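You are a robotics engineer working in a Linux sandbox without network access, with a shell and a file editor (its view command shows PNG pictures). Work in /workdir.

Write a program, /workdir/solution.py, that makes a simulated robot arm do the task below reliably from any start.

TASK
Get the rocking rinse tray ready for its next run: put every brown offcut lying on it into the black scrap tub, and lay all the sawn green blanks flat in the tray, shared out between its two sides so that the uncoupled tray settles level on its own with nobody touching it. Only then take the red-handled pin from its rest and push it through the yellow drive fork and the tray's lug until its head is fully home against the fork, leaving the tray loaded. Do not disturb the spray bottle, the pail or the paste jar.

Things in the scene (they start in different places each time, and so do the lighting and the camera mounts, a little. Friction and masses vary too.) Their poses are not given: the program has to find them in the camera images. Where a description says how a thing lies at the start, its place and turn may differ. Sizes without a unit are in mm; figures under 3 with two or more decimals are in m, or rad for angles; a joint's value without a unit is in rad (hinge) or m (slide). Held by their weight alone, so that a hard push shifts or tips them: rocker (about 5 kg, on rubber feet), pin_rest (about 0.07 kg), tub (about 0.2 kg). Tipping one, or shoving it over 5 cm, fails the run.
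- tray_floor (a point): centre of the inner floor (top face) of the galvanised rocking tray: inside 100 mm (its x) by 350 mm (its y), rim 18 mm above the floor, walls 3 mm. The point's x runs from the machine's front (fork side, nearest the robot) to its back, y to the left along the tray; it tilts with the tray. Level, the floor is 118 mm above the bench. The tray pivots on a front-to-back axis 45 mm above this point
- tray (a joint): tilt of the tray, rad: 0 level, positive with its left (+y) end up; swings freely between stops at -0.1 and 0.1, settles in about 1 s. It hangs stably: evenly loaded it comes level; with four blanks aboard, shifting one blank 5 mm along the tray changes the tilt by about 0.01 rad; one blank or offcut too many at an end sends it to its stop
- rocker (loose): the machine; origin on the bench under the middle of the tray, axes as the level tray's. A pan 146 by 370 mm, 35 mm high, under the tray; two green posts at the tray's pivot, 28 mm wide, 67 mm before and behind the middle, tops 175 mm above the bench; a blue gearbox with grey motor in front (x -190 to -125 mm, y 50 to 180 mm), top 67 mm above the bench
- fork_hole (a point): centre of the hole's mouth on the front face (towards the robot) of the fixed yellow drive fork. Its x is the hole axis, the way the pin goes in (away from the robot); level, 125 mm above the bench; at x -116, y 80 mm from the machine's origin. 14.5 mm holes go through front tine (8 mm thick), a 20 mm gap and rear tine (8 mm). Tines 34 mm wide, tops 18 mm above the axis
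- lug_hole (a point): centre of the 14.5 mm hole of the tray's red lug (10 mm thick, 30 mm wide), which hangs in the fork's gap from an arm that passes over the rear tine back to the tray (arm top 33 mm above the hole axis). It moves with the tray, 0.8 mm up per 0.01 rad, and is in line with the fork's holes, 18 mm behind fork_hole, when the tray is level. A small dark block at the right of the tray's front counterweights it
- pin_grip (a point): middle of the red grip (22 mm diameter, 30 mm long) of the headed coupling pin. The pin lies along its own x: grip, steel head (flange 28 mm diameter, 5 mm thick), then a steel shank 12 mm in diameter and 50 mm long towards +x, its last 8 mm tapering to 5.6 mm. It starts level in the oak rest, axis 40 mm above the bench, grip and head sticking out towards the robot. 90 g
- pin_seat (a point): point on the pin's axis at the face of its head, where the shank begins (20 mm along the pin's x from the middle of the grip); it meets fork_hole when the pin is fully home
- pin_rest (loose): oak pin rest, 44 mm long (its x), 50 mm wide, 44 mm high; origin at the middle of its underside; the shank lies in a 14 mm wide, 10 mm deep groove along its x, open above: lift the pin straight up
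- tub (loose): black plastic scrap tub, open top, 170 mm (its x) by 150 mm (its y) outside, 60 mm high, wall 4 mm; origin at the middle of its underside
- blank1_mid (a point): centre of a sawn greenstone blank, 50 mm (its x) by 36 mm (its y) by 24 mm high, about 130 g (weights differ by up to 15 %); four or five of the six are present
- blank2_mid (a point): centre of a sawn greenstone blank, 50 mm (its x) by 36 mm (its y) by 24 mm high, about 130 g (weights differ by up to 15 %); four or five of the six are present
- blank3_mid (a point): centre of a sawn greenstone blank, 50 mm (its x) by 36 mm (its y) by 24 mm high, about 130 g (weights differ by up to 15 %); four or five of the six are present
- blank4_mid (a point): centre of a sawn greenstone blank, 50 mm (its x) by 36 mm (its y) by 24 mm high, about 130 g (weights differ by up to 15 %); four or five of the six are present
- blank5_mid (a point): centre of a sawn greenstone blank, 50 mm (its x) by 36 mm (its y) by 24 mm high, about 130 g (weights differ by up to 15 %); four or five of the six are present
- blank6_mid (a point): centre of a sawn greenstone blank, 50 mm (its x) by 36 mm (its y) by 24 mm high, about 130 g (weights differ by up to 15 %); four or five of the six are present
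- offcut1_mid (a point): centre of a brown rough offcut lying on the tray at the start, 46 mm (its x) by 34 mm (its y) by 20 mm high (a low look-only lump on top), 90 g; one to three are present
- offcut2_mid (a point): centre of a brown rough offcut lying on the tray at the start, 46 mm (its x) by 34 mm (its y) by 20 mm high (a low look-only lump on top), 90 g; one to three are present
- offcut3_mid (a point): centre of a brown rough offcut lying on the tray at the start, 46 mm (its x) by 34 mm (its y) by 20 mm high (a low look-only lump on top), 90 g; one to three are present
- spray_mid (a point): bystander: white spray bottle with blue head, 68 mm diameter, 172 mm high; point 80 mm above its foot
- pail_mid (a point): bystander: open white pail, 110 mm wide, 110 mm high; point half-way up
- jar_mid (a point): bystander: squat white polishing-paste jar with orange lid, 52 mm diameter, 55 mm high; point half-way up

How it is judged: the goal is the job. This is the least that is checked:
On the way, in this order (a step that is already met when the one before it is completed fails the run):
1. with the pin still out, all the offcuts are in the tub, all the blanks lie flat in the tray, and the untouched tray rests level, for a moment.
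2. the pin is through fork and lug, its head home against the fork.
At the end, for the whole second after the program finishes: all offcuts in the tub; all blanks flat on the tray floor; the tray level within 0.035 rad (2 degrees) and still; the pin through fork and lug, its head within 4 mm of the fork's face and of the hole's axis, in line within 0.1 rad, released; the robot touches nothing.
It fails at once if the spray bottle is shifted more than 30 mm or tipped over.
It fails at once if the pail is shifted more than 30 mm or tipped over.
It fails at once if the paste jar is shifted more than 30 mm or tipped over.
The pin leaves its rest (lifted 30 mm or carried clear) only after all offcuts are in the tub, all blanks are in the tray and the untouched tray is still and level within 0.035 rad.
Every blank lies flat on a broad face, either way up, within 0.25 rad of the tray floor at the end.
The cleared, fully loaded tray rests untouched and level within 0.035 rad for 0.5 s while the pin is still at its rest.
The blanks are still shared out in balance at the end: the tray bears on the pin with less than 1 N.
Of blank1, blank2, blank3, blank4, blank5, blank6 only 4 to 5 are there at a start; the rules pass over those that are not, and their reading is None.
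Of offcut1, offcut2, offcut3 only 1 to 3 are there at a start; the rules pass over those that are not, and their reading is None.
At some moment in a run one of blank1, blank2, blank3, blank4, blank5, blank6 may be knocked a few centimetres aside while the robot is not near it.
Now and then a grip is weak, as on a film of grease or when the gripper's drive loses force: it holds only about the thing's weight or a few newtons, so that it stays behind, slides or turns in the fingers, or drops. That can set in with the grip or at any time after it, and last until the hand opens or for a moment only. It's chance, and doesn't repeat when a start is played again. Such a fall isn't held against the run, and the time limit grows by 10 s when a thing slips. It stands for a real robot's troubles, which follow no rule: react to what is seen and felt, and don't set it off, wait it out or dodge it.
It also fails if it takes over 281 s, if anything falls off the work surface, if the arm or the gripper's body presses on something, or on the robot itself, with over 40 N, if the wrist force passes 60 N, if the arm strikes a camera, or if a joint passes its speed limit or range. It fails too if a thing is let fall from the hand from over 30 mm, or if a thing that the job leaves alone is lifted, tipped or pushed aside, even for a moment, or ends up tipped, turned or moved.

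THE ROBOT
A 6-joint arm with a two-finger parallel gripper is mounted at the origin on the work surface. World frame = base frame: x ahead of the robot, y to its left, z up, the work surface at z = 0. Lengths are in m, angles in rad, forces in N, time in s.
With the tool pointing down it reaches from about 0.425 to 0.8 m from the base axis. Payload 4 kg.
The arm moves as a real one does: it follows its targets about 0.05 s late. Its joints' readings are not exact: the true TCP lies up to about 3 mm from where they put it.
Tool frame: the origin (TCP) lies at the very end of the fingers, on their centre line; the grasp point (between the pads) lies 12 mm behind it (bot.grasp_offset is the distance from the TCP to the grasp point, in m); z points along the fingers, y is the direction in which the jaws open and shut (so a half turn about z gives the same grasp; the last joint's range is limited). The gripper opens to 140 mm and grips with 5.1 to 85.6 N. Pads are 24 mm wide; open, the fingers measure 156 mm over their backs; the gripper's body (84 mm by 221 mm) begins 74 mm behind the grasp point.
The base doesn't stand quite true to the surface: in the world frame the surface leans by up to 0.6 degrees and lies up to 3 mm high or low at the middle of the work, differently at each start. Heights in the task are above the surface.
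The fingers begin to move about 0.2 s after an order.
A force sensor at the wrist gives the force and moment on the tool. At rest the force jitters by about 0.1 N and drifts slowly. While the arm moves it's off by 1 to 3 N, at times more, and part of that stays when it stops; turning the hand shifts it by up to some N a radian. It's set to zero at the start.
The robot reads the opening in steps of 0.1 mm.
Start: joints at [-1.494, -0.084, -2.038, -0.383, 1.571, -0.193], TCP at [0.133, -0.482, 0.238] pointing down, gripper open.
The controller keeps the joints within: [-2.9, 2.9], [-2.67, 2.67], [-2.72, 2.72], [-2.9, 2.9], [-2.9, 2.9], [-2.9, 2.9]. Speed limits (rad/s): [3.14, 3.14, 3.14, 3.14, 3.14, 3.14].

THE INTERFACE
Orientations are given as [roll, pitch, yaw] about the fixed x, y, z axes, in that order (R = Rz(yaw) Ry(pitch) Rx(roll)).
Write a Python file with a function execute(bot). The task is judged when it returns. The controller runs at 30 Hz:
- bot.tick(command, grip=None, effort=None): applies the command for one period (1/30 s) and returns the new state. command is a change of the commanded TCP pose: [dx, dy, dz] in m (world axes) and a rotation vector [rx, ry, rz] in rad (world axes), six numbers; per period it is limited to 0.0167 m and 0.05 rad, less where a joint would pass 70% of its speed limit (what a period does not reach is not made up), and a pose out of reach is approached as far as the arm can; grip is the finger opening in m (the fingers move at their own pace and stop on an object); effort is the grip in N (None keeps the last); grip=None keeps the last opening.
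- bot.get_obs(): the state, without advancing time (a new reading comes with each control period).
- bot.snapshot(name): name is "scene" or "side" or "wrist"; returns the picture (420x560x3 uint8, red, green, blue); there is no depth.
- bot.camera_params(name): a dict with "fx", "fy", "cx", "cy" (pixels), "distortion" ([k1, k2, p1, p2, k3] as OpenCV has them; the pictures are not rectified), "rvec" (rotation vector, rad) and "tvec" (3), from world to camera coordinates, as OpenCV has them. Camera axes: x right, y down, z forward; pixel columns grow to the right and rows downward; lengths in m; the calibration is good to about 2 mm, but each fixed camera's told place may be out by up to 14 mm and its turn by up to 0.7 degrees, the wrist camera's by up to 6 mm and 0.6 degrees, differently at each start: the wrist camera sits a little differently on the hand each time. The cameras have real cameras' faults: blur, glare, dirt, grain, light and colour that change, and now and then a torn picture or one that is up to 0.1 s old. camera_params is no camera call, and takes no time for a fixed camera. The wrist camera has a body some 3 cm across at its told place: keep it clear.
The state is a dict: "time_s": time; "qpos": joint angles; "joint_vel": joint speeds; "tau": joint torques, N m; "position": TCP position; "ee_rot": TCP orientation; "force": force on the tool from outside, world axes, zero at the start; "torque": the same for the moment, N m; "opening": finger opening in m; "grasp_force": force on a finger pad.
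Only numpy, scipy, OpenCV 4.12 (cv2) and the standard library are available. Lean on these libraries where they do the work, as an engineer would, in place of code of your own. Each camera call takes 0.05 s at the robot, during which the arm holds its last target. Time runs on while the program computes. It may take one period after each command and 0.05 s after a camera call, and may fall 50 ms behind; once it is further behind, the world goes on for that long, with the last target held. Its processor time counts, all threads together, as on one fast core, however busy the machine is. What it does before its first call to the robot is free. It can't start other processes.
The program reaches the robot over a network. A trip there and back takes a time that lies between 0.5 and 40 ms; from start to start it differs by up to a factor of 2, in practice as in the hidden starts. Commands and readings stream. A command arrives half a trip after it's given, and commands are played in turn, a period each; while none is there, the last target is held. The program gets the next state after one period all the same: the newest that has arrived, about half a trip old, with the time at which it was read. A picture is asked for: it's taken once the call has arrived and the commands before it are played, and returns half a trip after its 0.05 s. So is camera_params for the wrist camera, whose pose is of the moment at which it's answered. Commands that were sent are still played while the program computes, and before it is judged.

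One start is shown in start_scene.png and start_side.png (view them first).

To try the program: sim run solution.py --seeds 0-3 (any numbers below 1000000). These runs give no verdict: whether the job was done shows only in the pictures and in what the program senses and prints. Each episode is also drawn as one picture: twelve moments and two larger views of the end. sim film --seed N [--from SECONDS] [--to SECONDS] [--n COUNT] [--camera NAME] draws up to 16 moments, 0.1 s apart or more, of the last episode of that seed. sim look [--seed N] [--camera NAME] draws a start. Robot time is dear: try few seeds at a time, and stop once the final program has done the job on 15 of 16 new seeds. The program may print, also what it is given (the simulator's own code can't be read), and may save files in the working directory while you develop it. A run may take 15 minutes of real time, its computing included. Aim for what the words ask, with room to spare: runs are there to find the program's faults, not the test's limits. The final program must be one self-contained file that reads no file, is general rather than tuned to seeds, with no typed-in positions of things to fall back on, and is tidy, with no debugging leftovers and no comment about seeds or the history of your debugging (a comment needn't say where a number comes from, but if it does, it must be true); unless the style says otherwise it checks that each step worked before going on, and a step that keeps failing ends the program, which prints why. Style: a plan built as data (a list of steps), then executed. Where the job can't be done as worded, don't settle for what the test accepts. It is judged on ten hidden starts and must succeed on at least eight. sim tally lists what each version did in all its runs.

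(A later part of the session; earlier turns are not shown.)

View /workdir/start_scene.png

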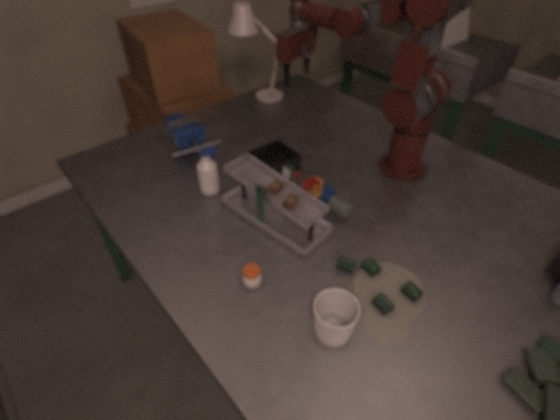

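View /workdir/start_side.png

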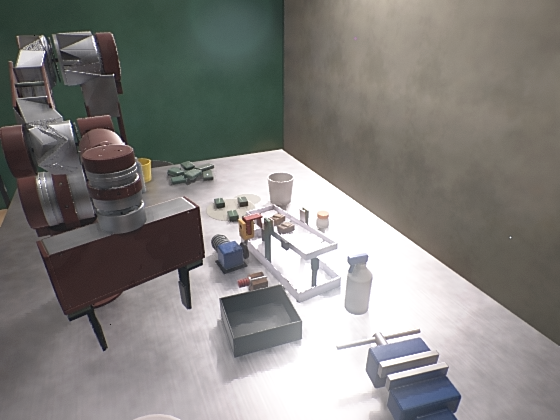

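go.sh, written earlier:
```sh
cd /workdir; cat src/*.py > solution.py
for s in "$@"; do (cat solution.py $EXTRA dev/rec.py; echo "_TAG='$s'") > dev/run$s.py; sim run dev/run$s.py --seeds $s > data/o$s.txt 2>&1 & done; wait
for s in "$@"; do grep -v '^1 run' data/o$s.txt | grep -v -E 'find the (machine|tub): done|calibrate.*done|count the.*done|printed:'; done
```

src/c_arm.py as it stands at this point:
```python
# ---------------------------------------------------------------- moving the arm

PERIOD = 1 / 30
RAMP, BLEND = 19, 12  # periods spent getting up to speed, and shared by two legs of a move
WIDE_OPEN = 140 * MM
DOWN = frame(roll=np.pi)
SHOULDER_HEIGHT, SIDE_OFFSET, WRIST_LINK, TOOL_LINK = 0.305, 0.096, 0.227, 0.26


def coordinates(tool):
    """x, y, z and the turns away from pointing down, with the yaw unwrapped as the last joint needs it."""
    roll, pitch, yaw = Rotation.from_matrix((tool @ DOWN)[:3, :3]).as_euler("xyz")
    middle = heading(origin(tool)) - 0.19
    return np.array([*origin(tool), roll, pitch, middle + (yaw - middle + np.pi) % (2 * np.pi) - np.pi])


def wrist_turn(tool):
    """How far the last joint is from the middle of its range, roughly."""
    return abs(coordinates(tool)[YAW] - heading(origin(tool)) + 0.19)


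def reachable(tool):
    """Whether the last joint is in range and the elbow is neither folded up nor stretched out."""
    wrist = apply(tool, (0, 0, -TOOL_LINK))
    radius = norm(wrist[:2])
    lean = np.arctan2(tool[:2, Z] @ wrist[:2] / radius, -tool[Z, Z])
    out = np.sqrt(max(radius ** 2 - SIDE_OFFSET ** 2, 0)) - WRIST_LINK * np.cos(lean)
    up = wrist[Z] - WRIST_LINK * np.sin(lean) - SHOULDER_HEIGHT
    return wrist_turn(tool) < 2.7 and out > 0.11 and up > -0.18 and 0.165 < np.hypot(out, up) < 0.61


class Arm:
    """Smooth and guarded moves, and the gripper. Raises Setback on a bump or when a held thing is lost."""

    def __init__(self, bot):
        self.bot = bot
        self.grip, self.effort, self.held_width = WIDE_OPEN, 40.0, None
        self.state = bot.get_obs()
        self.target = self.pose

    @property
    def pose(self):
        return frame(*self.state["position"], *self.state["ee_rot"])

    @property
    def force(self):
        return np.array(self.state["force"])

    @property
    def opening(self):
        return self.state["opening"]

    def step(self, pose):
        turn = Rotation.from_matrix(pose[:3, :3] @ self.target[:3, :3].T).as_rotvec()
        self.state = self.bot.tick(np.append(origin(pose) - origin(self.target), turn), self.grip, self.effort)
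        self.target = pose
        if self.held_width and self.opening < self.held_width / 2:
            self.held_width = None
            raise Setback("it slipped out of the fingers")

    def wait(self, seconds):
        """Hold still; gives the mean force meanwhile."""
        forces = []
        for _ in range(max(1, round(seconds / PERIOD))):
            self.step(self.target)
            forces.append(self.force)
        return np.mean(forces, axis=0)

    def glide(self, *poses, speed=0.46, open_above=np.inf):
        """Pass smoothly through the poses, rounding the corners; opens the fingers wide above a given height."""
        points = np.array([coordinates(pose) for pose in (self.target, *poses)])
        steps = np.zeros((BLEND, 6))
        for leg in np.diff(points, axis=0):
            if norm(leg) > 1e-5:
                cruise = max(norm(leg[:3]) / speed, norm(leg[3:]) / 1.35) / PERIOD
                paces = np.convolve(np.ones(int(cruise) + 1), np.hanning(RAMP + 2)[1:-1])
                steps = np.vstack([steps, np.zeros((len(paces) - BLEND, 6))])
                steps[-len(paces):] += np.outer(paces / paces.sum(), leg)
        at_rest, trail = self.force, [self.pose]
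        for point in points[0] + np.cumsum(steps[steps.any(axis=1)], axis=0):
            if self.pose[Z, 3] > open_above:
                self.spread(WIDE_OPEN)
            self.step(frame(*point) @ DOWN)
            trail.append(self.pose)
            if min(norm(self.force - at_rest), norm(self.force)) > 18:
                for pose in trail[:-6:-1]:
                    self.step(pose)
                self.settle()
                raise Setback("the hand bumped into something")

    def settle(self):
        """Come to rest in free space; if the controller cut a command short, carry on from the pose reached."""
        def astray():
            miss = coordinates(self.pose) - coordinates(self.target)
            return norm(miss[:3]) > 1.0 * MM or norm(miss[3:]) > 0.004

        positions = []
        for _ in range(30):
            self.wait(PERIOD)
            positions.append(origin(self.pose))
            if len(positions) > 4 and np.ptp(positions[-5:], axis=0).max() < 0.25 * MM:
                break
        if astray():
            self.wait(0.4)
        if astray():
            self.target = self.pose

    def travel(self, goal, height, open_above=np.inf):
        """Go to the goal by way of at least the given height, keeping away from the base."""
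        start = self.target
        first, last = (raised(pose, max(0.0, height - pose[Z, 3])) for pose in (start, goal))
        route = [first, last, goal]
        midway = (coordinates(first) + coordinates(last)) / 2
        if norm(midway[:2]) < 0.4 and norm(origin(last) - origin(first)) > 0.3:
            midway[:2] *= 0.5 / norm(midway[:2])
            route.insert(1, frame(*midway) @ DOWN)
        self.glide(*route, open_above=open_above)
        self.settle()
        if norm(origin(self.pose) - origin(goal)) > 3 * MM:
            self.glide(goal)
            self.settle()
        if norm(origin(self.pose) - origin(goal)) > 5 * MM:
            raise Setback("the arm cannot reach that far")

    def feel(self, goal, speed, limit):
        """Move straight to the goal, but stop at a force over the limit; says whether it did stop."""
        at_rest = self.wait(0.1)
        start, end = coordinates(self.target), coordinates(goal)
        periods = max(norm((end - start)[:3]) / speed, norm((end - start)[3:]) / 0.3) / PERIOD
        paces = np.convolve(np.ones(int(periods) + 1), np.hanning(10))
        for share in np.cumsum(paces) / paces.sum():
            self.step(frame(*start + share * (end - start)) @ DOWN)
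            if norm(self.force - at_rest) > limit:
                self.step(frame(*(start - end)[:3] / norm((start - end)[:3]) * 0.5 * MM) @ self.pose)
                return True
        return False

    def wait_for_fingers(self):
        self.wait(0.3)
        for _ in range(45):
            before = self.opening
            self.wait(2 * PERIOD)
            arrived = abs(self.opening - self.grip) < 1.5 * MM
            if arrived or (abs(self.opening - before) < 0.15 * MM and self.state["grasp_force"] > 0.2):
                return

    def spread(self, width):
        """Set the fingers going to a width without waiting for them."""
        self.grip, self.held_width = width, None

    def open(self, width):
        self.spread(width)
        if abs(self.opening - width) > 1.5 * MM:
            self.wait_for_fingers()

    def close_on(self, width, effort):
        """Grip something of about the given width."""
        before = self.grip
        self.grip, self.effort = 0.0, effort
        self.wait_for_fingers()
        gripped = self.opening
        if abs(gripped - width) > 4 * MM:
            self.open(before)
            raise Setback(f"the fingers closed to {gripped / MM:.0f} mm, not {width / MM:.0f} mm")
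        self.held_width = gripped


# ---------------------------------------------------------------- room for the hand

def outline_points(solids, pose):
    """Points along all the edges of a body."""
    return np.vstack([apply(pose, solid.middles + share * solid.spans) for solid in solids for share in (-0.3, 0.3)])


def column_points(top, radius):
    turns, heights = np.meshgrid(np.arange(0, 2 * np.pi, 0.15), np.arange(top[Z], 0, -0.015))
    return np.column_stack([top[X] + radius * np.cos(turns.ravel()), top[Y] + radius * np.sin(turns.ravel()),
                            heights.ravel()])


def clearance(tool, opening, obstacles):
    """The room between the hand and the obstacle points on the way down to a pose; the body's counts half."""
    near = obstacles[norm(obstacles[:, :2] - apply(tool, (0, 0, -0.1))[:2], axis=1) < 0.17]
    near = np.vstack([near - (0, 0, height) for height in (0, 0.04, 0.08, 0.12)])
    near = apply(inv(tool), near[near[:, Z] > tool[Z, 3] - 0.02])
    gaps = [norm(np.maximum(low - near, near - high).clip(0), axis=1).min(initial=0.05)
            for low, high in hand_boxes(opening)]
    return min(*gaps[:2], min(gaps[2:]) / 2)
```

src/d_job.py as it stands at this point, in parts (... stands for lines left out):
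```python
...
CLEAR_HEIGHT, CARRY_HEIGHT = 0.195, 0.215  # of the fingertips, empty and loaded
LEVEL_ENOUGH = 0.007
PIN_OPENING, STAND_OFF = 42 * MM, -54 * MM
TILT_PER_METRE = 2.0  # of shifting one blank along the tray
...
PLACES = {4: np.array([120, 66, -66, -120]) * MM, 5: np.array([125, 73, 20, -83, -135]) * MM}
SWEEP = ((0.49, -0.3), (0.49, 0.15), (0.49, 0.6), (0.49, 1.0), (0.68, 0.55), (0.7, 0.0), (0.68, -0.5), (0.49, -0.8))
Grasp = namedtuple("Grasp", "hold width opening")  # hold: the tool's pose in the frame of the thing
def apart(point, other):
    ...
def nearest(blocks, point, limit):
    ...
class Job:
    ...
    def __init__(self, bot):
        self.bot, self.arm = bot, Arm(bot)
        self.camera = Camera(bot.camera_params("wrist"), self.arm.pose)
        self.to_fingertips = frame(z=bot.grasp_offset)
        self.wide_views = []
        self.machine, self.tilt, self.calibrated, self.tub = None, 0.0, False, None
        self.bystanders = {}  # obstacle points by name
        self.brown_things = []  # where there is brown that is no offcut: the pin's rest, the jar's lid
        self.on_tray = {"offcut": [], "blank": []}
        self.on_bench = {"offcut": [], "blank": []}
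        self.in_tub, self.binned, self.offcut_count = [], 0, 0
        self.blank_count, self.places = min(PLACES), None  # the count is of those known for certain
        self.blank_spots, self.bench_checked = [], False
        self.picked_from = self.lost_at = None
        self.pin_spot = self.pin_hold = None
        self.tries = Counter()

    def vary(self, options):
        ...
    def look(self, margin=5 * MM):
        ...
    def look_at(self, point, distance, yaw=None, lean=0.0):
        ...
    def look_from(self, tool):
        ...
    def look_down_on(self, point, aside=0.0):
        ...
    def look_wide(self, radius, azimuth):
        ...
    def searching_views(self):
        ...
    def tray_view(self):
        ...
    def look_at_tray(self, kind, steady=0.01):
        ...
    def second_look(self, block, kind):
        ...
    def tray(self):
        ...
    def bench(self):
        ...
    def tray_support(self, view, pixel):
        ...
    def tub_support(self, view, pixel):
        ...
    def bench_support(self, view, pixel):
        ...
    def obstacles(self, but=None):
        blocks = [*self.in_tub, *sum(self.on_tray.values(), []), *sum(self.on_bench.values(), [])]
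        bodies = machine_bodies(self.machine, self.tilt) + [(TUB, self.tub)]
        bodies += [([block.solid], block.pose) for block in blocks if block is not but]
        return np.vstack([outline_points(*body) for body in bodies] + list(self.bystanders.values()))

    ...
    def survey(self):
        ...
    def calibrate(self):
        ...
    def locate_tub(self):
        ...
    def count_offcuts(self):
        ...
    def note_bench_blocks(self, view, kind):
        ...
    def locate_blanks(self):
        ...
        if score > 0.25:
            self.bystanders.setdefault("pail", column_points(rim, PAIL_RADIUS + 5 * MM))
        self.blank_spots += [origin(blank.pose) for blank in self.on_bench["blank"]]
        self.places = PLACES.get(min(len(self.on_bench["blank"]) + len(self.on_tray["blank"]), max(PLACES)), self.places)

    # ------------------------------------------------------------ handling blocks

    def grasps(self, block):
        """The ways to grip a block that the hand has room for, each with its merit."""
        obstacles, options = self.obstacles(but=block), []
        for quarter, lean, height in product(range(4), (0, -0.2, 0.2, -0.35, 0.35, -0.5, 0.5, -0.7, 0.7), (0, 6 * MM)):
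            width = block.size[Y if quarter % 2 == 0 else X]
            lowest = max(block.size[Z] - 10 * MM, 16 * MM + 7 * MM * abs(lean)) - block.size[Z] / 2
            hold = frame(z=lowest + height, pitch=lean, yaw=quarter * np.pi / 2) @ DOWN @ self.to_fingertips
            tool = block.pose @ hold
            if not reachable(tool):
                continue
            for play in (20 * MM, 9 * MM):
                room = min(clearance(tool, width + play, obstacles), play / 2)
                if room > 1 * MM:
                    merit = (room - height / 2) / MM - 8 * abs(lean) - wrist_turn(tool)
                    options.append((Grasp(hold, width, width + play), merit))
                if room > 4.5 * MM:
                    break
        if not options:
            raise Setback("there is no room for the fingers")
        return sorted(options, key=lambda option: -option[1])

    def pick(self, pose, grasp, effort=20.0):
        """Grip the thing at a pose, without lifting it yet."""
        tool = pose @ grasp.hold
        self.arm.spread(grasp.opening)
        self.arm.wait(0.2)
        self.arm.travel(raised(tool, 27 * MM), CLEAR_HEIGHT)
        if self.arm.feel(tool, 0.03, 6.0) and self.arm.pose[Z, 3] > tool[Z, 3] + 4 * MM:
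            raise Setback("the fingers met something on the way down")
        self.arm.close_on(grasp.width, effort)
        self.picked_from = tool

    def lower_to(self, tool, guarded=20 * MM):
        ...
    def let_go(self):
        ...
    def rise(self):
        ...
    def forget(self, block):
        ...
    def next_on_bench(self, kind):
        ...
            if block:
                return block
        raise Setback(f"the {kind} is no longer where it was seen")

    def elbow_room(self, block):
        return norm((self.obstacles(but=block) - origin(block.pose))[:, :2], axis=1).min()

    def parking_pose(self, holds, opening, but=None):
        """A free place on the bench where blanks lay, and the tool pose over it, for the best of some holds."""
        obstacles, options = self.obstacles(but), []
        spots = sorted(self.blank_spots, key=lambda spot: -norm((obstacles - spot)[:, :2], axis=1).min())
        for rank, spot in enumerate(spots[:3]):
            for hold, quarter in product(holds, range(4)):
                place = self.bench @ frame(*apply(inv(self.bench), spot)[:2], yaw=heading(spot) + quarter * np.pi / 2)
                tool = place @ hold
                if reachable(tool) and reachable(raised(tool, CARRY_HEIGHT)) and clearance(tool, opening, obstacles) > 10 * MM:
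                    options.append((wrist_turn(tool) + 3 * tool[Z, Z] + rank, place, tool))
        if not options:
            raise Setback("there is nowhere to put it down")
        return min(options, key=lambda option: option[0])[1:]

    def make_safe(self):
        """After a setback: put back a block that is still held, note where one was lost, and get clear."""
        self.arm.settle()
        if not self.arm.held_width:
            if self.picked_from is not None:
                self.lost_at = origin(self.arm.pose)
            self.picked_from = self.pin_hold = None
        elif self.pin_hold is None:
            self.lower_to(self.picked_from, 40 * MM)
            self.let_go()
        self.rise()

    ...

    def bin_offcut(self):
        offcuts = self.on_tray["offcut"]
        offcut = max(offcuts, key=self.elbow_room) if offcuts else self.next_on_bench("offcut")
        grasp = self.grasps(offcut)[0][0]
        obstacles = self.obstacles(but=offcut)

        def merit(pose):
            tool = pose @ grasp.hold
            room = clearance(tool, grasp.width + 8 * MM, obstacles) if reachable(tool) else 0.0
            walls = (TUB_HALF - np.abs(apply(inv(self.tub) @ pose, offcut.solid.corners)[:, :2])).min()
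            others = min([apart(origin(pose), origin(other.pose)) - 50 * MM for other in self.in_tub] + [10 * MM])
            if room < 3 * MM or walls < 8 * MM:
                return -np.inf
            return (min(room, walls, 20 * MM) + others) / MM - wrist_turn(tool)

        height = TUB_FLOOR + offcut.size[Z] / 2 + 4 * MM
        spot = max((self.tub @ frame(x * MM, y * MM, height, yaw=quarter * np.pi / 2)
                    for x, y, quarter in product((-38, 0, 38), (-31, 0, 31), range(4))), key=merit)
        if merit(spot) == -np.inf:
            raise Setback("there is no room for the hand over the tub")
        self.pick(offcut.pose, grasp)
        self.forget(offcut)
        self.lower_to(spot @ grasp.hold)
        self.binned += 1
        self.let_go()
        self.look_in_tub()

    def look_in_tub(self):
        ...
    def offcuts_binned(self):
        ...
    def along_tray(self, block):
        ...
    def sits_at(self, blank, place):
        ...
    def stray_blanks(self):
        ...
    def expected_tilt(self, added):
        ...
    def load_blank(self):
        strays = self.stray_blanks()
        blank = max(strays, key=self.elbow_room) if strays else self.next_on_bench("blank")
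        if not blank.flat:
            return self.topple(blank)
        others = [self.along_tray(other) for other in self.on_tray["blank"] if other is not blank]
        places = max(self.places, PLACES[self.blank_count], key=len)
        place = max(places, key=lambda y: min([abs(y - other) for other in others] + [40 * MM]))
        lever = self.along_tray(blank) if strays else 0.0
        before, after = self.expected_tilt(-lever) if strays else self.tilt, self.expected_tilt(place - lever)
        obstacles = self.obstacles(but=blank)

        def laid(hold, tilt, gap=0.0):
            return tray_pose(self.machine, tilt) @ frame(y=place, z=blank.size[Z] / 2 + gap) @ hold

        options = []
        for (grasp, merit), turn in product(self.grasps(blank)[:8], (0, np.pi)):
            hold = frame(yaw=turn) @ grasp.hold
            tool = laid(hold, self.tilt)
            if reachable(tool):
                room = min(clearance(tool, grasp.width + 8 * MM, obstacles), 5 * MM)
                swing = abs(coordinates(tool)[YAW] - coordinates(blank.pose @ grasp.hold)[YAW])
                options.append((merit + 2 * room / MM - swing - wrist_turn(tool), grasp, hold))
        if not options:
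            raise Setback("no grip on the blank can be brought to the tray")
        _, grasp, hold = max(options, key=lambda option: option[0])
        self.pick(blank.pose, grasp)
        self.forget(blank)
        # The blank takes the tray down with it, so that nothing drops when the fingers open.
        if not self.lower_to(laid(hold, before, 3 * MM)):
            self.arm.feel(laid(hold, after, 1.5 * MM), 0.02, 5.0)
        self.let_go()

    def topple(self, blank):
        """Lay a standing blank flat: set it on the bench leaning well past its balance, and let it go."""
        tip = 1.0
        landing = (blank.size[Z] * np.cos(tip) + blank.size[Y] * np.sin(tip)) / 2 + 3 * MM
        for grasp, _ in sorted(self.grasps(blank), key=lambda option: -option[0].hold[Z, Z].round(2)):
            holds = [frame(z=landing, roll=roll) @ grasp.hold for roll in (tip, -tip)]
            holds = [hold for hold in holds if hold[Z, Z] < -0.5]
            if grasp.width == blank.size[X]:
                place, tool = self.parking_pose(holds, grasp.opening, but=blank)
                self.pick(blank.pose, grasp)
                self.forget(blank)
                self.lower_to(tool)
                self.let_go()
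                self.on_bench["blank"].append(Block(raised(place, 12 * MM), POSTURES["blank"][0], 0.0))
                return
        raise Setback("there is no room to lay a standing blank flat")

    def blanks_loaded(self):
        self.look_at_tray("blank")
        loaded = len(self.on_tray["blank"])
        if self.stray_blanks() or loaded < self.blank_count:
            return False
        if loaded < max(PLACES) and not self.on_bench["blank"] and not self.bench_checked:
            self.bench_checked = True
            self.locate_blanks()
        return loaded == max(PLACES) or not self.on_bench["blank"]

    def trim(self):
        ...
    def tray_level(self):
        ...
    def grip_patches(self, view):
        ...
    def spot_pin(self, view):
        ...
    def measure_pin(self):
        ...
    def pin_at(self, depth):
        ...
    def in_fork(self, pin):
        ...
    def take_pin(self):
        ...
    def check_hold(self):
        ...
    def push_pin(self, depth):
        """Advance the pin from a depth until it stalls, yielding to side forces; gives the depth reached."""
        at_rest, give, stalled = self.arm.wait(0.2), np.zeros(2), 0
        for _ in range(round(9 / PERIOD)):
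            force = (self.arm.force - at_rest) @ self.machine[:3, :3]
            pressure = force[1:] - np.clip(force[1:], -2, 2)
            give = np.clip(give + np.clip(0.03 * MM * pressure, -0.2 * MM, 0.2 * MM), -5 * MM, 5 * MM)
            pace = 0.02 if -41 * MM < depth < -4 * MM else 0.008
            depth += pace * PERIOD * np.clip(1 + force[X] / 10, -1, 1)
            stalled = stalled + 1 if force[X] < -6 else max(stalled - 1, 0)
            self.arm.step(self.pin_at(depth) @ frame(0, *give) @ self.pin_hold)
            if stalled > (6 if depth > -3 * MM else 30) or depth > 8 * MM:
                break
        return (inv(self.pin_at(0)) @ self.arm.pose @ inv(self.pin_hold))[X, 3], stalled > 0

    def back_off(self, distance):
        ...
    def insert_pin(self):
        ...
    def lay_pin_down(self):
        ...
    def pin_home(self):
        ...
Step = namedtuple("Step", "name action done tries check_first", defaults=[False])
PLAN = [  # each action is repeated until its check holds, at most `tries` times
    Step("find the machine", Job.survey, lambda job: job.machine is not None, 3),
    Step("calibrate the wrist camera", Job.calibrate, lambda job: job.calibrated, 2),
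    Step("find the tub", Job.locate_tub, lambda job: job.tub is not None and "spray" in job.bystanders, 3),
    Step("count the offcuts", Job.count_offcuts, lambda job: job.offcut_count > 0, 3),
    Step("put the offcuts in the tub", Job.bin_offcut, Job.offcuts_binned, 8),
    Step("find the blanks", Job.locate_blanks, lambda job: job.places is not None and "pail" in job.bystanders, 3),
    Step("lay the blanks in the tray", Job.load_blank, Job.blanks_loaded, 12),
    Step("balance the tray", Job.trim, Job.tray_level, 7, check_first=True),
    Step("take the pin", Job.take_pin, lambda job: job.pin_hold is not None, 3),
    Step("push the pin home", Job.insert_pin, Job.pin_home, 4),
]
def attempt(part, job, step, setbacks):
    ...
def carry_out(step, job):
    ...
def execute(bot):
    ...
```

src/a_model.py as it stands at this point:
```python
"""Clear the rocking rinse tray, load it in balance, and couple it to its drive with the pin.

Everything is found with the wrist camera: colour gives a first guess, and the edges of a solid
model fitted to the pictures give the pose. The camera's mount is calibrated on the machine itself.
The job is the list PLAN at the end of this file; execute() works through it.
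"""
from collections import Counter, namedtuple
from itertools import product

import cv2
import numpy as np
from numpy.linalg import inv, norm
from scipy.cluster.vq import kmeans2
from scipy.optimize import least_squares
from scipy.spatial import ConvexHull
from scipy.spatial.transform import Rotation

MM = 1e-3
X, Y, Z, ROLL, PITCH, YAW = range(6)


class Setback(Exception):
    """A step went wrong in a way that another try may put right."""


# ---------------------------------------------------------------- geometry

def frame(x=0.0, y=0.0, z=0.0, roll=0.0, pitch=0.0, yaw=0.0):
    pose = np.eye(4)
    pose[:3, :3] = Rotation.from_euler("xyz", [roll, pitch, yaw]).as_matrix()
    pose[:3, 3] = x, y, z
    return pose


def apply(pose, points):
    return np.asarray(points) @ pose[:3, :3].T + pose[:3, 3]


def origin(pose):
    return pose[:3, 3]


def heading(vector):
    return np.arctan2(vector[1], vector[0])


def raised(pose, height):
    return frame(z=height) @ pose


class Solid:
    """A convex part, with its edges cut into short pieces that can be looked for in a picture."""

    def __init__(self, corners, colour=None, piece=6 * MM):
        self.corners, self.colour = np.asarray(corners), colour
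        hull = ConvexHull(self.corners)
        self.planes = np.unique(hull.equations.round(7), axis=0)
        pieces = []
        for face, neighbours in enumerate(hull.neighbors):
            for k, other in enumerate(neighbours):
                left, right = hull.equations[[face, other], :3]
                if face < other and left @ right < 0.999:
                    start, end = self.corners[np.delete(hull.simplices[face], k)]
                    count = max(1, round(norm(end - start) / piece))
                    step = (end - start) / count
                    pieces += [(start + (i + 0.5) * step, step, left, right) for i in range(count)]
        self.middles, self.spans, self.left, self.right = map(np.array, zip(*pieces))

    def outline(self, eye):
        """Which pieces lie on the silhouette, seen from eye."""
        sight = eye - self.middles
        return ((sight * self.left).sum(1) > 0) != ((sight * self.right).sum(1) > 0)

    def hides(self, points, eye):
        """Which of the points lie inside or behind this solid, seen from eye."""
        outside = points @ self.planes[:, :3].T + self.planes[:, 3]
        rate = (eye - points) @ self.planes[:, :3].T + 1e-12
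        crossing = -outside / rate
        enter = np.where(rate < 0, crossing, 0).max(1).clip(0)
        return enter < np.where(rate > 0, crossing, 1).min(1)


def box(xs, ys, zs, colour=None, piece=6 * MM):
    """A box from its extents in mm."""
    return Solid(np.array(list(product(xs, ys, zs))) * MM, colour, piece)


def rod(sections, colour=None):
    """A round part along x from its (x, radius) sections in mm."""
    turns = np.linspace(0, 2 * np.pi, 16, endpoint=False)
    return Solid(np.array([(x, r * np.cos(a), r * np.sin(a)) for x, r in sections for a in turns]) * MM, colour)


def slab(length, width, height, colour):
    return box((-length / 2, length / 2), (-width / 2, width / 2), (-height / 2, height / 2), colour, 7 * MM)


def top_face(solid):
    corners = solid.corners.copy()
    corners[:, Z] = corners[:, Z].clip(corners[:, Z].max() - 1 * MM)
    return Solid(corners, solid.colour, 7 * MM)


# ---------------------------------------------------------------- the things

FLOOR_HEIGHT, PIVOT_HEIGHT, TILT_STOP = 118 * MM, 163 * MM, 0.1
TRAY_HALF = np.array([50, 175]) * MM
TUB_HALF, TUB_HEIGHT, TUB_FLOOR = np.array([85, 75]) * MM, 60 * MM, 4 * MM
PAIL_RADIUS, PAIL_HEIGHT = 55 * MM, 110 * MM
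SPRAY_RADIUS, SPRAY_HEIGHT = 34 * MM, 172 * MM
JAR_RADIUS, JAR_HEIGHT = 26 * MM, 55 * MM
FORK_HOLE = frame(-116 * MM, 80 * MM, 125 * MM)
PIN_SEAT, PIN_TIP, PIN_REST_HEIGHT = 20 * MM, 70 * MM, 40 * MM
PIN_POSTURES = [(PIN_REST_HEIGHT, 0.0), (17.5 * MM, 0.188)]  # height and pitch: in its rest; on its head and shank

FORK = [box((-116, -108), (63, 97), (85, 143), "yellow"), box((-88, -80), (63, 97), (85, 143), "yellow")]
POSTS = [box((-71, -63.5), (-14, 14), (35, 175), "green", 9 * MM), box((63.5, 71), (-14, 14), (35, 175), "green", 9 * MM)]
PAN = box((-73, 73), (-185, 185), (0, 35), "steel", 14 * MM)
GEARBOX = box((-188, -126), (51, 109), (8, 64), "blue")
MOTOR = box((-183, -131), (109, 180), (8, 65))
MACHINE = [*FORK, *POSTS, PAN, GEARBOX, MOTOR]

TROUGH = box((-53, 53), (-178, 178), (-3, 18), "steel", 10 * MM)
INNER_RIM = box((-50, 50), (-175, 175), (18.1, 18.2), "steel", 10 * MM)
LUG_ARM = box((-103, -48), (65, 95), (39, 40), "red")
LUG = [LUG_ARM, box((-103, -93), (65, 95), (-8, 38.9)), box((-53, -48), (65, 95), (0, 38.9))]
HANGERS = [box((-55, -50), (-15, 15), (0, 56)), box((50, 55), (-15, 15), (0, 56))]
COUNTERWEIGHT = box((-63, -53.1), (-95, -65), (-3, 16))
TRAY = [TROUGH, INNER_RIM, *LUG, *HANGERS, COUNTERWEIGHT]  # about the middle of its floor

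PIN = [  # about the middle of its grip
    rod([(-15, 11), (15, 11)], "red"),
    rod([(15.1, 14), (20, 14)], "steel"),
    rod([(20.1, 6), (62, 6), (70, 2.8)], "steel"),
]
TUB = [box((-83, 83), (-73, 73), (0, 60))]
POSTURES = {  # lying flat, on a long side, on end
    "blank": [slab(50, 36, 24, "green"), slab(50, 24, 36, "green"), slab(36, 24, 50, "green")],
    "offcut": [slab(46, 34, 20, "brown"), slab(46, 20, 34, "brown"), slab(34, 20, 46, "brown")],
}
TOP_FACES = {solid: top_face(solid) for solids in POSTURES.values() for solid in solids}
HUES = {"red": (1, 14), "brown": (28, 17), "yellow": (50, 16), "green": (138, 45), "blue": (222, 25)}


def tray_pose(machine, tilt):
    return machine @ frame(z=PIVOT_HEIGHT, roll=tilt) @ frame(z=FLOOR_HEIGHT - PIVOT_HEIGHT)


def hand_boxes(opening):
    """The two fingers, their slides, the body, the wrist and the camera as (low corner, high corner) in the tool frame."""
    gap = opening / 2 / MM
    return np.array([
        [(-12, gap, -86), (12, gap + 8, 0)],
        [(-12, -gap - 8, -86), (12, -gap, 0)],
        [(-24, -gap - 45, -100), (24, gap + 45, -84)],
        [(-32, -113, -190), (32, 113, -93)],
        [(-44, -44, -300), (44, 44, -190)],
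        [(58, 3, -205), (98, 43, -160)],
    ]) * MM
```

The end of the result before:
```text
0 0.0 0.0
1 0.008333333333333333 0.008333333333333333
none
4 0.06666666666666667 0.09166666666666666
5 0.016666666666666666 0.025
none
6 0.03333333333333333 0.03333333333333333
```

```bash
cd /workdir; python3 - <<'E'
exec(open('dev/ed.py').read())
with F('c_arm.py') as f:
    f.r("def close_on(self, width, effort):","def close_on(self, width, effort, tolerance):")
    f.r("abs(gripped - width) > 4 * MM","abs(gripped - width) > tolerance")
with F('d_job.py') as f:
    f.between("    def grasps(","    def pick(",'''    def grasps(self, block, turns=QUARTER_TURNS):
        """The ways to grip a block that the hand has room for, each with its merit, best first."""
        obstacles, options = self.obstacles(but=block), []
        for turn, lean, height in product(turns, LEANS, (0, 6 * MM)):
            width = block.size[:2] @ np.abs([np.sin(turn), np.cos(turn)])
            lowest = max(block.size[Z] - 10 * MM, 16 * MM + 7 * MM * abs(lean)) - block.size[Z] / 2
            hold = frame(z=lowest + height, pitch=lean, yaw=turn) @ DOWN @ self.to_fingertips
            tool = block.pose @ hold
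            if not reachable(tool):
                continue
            failures = sum(apart(origin(tool), origin(other)) < 15 * MM and tool[:, Z] @ other[:, Z] > 0.97
                           and abs(tool[:, Y] @ other[:, Y]) > 0.97 for other in self.failed_picks)
            for play in (20 * MM, 9 * MM):
                room = min(clearance(tool, width + play, obstacles), play / 2)
                if room > 1 * MM:
                    merit = (room - height / 2) / MM - 8 * abs(lean) - wrist_turn(tool) - 8 * failures
                    options.append((Grasp(hold, width, width + play), merit - 3 * abs(np.sin(2 * turn))))
                if room > 4.5 * MM:
                    break
        return sorted(options, key=lambda option: -option[1])

    def overhung(self, block):
        """Whether something stands in the way of lifting a block straight up."""
        points = apply(inv(block.pose), self.obstacles(but=block))
        return bool(((np.abs(points[:, :2]) < block.size[:2] / 2).all(1) & (points[:, Z] > 50 * MM)).any())

    def pull_clear(self, block):
        """Grip a hemmed-in block at whatever angle the hand fits, and slide it to where there is more room."""
        obstacles = self.obstacles(but=block)
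        beside = obstacles[apply(inv(block.pose), obstacles)[:, Z] > -5 * MM]

        def room(shift):
            return norm((beside - origin(block.pose) - shift)[:, :2], axis=1).min()

        shifts = [length * (block.pose @ frame(yaw=way))[:3, X]
                  for length, way in product((15 * MM, 35 * MM, 60 * MM), np.arange(0, 2 * np.pi, np.pi / 8))]
        shifts = [shift for shift in shifts if min(room(shift * share) for share in (0.3, 0.6)) >= min(room(0), 40 * MM)]
        grasps = self.grasps(block, np.arange(0, 2 * np.pi, np.pi / 10))[:12]
        for shift, (grasp, _) in product(sorted(shifts, key=room, reverse=True)[:12], grasps):
            path = [frame(*shift * share) @ block.pose @ grasp.hold for share in (0.5, 1)]
            if all(reachable(tool) and clearance(tool, grasp.opening, obstacles) > 1 * MM for tool in path):
                self.pick(block.pose, grasp, effort=10.0, tolerance=grasp.width - 18 * MM)
                self.arm.feel(raised(path[-1], 2 * MM), 0.04, 6.0)
                self.let_go()
                block.pose[:3, 3] += shift
                return
        raise Setback("there is no room for the fingers")

''')
    f.r("grasp, effort=20.0):","grasp, effort=20.0, tolerance=4 * MM):")
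    f.r('''        self.arm.wait(0.2)
        self.arm.travel(raised(tool, 27''','''        self.arm.wait(0.2)
        self.failed_picks.append(tool)  # until it has worked
        self.arm.travel(raised(tool, 27''')
    f.r('''grasp.width, effort)
        self.picked_from = tool''','''grasp.width, effort, tolerance)
        self.picked_from = self.failed_picks.pop()''')
    f.r("self.picked_from = self.lost_at = None\n","self.failed_picks, self.picked_from, self.lost_at = [], None, None\n")
    f.r("SWEEP = (","QUARTER_TURNS = np.arange(4) * np.pi / 2\nLEANS = (0, -0.2, 0.2, -0.35, 0.35, -0.5, 0.5, -0.7, 0.7)  # about the line between the pads\nSWEEP = (")
    f.r('''        grasp = self.grasps(offcut)[0][0]
        obstacles = self.obstacles(but=offcut)
''','''        grasps = self.grasps(offcut)
        if not grasps or self.overhung(offcut):
            self.pull_clear(offcut)
            return
        obstacles = self.obstacles(but=offcut)
''')
    f.r("        def merit(pose):\n            tool = pose @ grasp.hold","        def merit(pose, grasp):\n            tool = pose @ grasp.hold")
    f.between("        spot = max((self.tub @","            raise Setback(\"there is no room for the hand over",'''        spots = [self.tub @ frame(x * MM, y * MM, height, yaw=turn)
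                 for x, y, turn in product((-38, 0, 38), (-31, 0, 31), QUARTER_TURNS)]
        for grasp, _ in grasps[:10]:
            merits = [merit(spot, grasp) for spot in spots]
            if max(merits) > -np.inf:
                break
        else:
''')
    f.r("self.lower_to(spot @ grasp.hold)","self.lower_to(spots[np.argmax(merits)] @ grasp.hold)")
    f.r('''        if not blank.flat:
            return self.topple(blank)
        others =''','''        grasps = [option for option in self.grasps(blank) if option[0].width > 30 * MM]
        if not grasps or self.overhung(blank):
            self.pull_clear(blank)
        elif blank.flat:
            self.lay_in_tray(blank, grasps, from_tray=bool(strays))
        else:
            self.topple(blank, grasps)

    def lay_in_tray(self, blank, grasps, from_tray):
        others =''')
    f.r("if strays else 0.0","if from_tray else 0.0");f.r("if strays else self.tilt","if from_tray else self.tilt")
    f.r("self.grasps(blank)[:8]","grasps[:12]")
    f.r('''                options.append((merit + 2 * room / MM - swing - wrist_turn(tool), grasp, hold))''','''                options.append((merit + 2 * room / MM - 20 * (room < 1 * MM) - swing - wrist_turn(tool), grasp, hold))''')
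    f.between("    def topple","    def blanks_loaded",'''    def topple(self, blank, grasps):
        """Lay a standing blank flat: set it on the bench leaning well past its balance, and let it go."""
        tip = 1.0
        landing = (blank.size[Z] * np.cos(tip) + blank.size[Y] * np.sin(tip)) / 2 + 3 * MM
        grasp = max(grasps, key=lambda option: option[1] - 40 * abs(np.arccos(-option[0].hold[Z, Z]) - tip / 2))[0]
        hold = min((frame(z=landing, roll=roll) @ grasp.hold for roll in (tip, -tip)), key=lambda hold: hold[Z, Z])
        place, tool = self.parking_pose(hold, grasp.opening, but=blank)
        self.pick(blank.pose, grasp)
        self.forget(blank)
        self.lower_to(tool)
        self.let_go()
        self.on_bench["blank"].append(Block(raised(place, 12 * MM), POSTURES["blank"][0], 0.0))

''')
    f.between("    def parking_pose","    def make_safe",'''    def parking_pose(self, hold, opening, but=None):
        """The roomiest of the places on the bench where blanks lay, and the tool's pose for a hold over it."""
        obstacles = self.obstacles(but)
        for spot in sorted(self.blank_spots, key=lambda spot: -norm((obstacles - spot)[:, :2], axis=1).min()):
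            place = self.bench @ frame(*apply(inv(self.bench), spot)[:2], yaw=heading(spot))
            tools = [tool for tool in (place @ frame(yaw=turn) @ hold for turn in QUARTER_TURNS)
                     if reachable(tool) and clearance(tool, opening, obstacles) > 10 * MM]
            if tools:
                return place, min(tools, key=wrist_turn)
        raise Setback("there is nowhere to put it down")

''')
    f.r("*sum(self.on_tray.values(), []), *sum(self.on_bench.values(), [])]","*chain(*self.on_tray.values(), *self.on_bench.values())]")
with F('a_model.py') as f: f.r("import product","import chain, product")
with F('c_arm.py') as f:
    f.r('''    return wrist_turn(tool) < 2.7 and out > 0.11 and up > -0.18 and 0.165 < np.hypot(out, up) < 0.61''','''    nearest = np.hypot(out, max(up, 0))  # on the way down from above
    return wrist_turn(tool) < 2.7 and out > 0.11 and up > -0.18 and nearest > 0.16 and np.hypot(out, up) < 0.61''')
E
time bash dev/go.sh 4 6 7 8; grep find_blocks data/r6.txt | head -12
```

```text
seed 4: ran (148.12 s, 4.14 s of it while the program computed)
  peaks (forces smoothed over 0.04 s; joint_speed as a share of its limit): {'wrist_N': 10.32, 'joint_speed': 0.54}
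     42.2 s  put the offcuts in the tub: done
     45.7 s  find the blanks: done
    116.3 s  lay the blanks in the tray: done
    127.1 s  balance the tray: done
    134.9 s  take the pin: done
    HELD [ 0.0005 -0.0006  0.    ] -8.320810353793681e-20 0.5
    INS -8.445861799017003e-05 True [-0.0001  0.0007 -0.0011]
    HOME [0.0001 0.0004 0.    ] 0.7272727272727273
    146.7 s  push the pin home: done
seed 4 drawn, picture: /workdir/pics/film_19_4.png
seed 6: ran (137.75 s, 3.55 s of it while the program computed)
  peaks (forces smoothed over 0.04 s; joint_speed as a share of its limit): {'wrist_N': 12.46, 'joint_speed': 0.61}
     28.4 s  put the offcuts in the tub: done
     34.9 s  find the blanks: done
    105.9 s  lay the blanks in the tray: done
    116.9 s  balance the tray: done
    125.0 s  take the pin: done
    HELD [0.0005 0.0001 0.    ] 4.56702502169206e-19 0.4909090909090909
    INS -0.0002258038781649532 True [-0.0002  0.0002  0.0002]
    HOME [-0.0001  0.0001  0.    ] 0.45454545454545453
    136.3 s  push the pin home: done
seed 6 drawn, picture: /workdir/pics/film_17_6.png
seed 7: ran (149.97 s, 3.13 s of it while the program computed)
  peaks (forces smoothed over 0.04 s; joint_speed as a share of its limit): {'wrist_N': 9.03, 'joint_speed': 0.65}
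     44.2 s  put the offcuts in the tub: done
     47.5 s  find the blanks: done
     54.6 s  lay the blanks in the tray: it slipped out of the fingers
    116.9 s  lay the blanks in the tray: done
    128.2 s  balance the tray: done
    136.3 s  take the pin: done
    HELD [-0.0008 -0.0002 -0.0001] -0.15918642342792774 0.5098039215686274
    INS -0.0007589598200605577 True [-0.0008  0.0002 -0.0021]
    HOME [ 0.0005 -0.0003 -0.    ] 0.8181818181818182
    148.5 s  push the pin home: done
seed 7 drawn, picture: /workdir/pics/film_18_7.png
seed 8: ran (156.12 s, 3.68 s of it while the program computed)
  peaks (forces smoothed over 0.04 s; joint_speed as a share of its limit): {'wrist_N': 12.13, 'joint_speed': 0.6}
     52.6 s  put the offcuts in the tub: done
     55.9 s  find the blanks: done
    116.0 s  lay the blanks in the tray: done
    135.2 s  balance the tray: done
    143.2 s  take the pin: done
    HELD [ 0.0004 -0.0002  0.    ] -2.6633592780433736e-19 0.48148148148148145
    INS -0.00025566877614551084 True [-0.0003  0.0001 -0.0004]
    HOME [-0.0005 -0.001   0.    ] 0.6818181818181818
    154.7 s  push the pin home: done
seed 8 drawn, picture: /workdir/pics/film_20_8.png
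  15.8 v7 find_blocks 657,-59 y1 h20 s0.82
  26.2 v8 find_blocks 475,-464 y-412 h20 s0.82
  28.4 v10 find_blocks 
  31.8 v12 find_blocks 620,242 y300 h24 s0.79 | 575,419 y475 h24 s0.85 | 515,288 y342 h24 s0.90 | 510,185 y238 h24 s0.83
  31.8 v12 find_blocks 512,289 y343 h24 s0.83 | 620,243 y301 h24 s0.88 | 574,419 y475 h24 s0.85 | 509,183 y236 h24 s0.76
  34.9 v14 find_blocks 515,289 y343 h24 s0.90 | 619,245 y303 h24 s0.81 | 574,419 y475 h24 s0.80 | 511,188 y242 h24 s0.68
  34.9 v14 find_blocks 514,288 y341 h24 s0.87 | 618,244 y302 h24 s0.78 | 574,418 y474 h24 s0.83 | 510,183 y237 h24 s0.86
  36.7 v15 find_blocks 516,288 y342 h24 s0.72 | 619,244 y302 h24 s0.87 | 574,419 y475 h24 s0.90
  48.7 v17 find_blocks 659,55 y119 h24 s0.93
  50.6 v18 find_blocks 515,288 y355 h24 s0.83 | 620,243 y314 h24 s0.95 | 509,183 y250 h24 s0.88
  62.7 v20 find_blocks 657,3 y66 h24 s0.91 | 659,55 y118 h24 s0.88
  64.5 v21 find_blocks 509,182 y249 h24 s0.89

real	4m11.415s
user	0m0.187s
sys	0m0.077s
```

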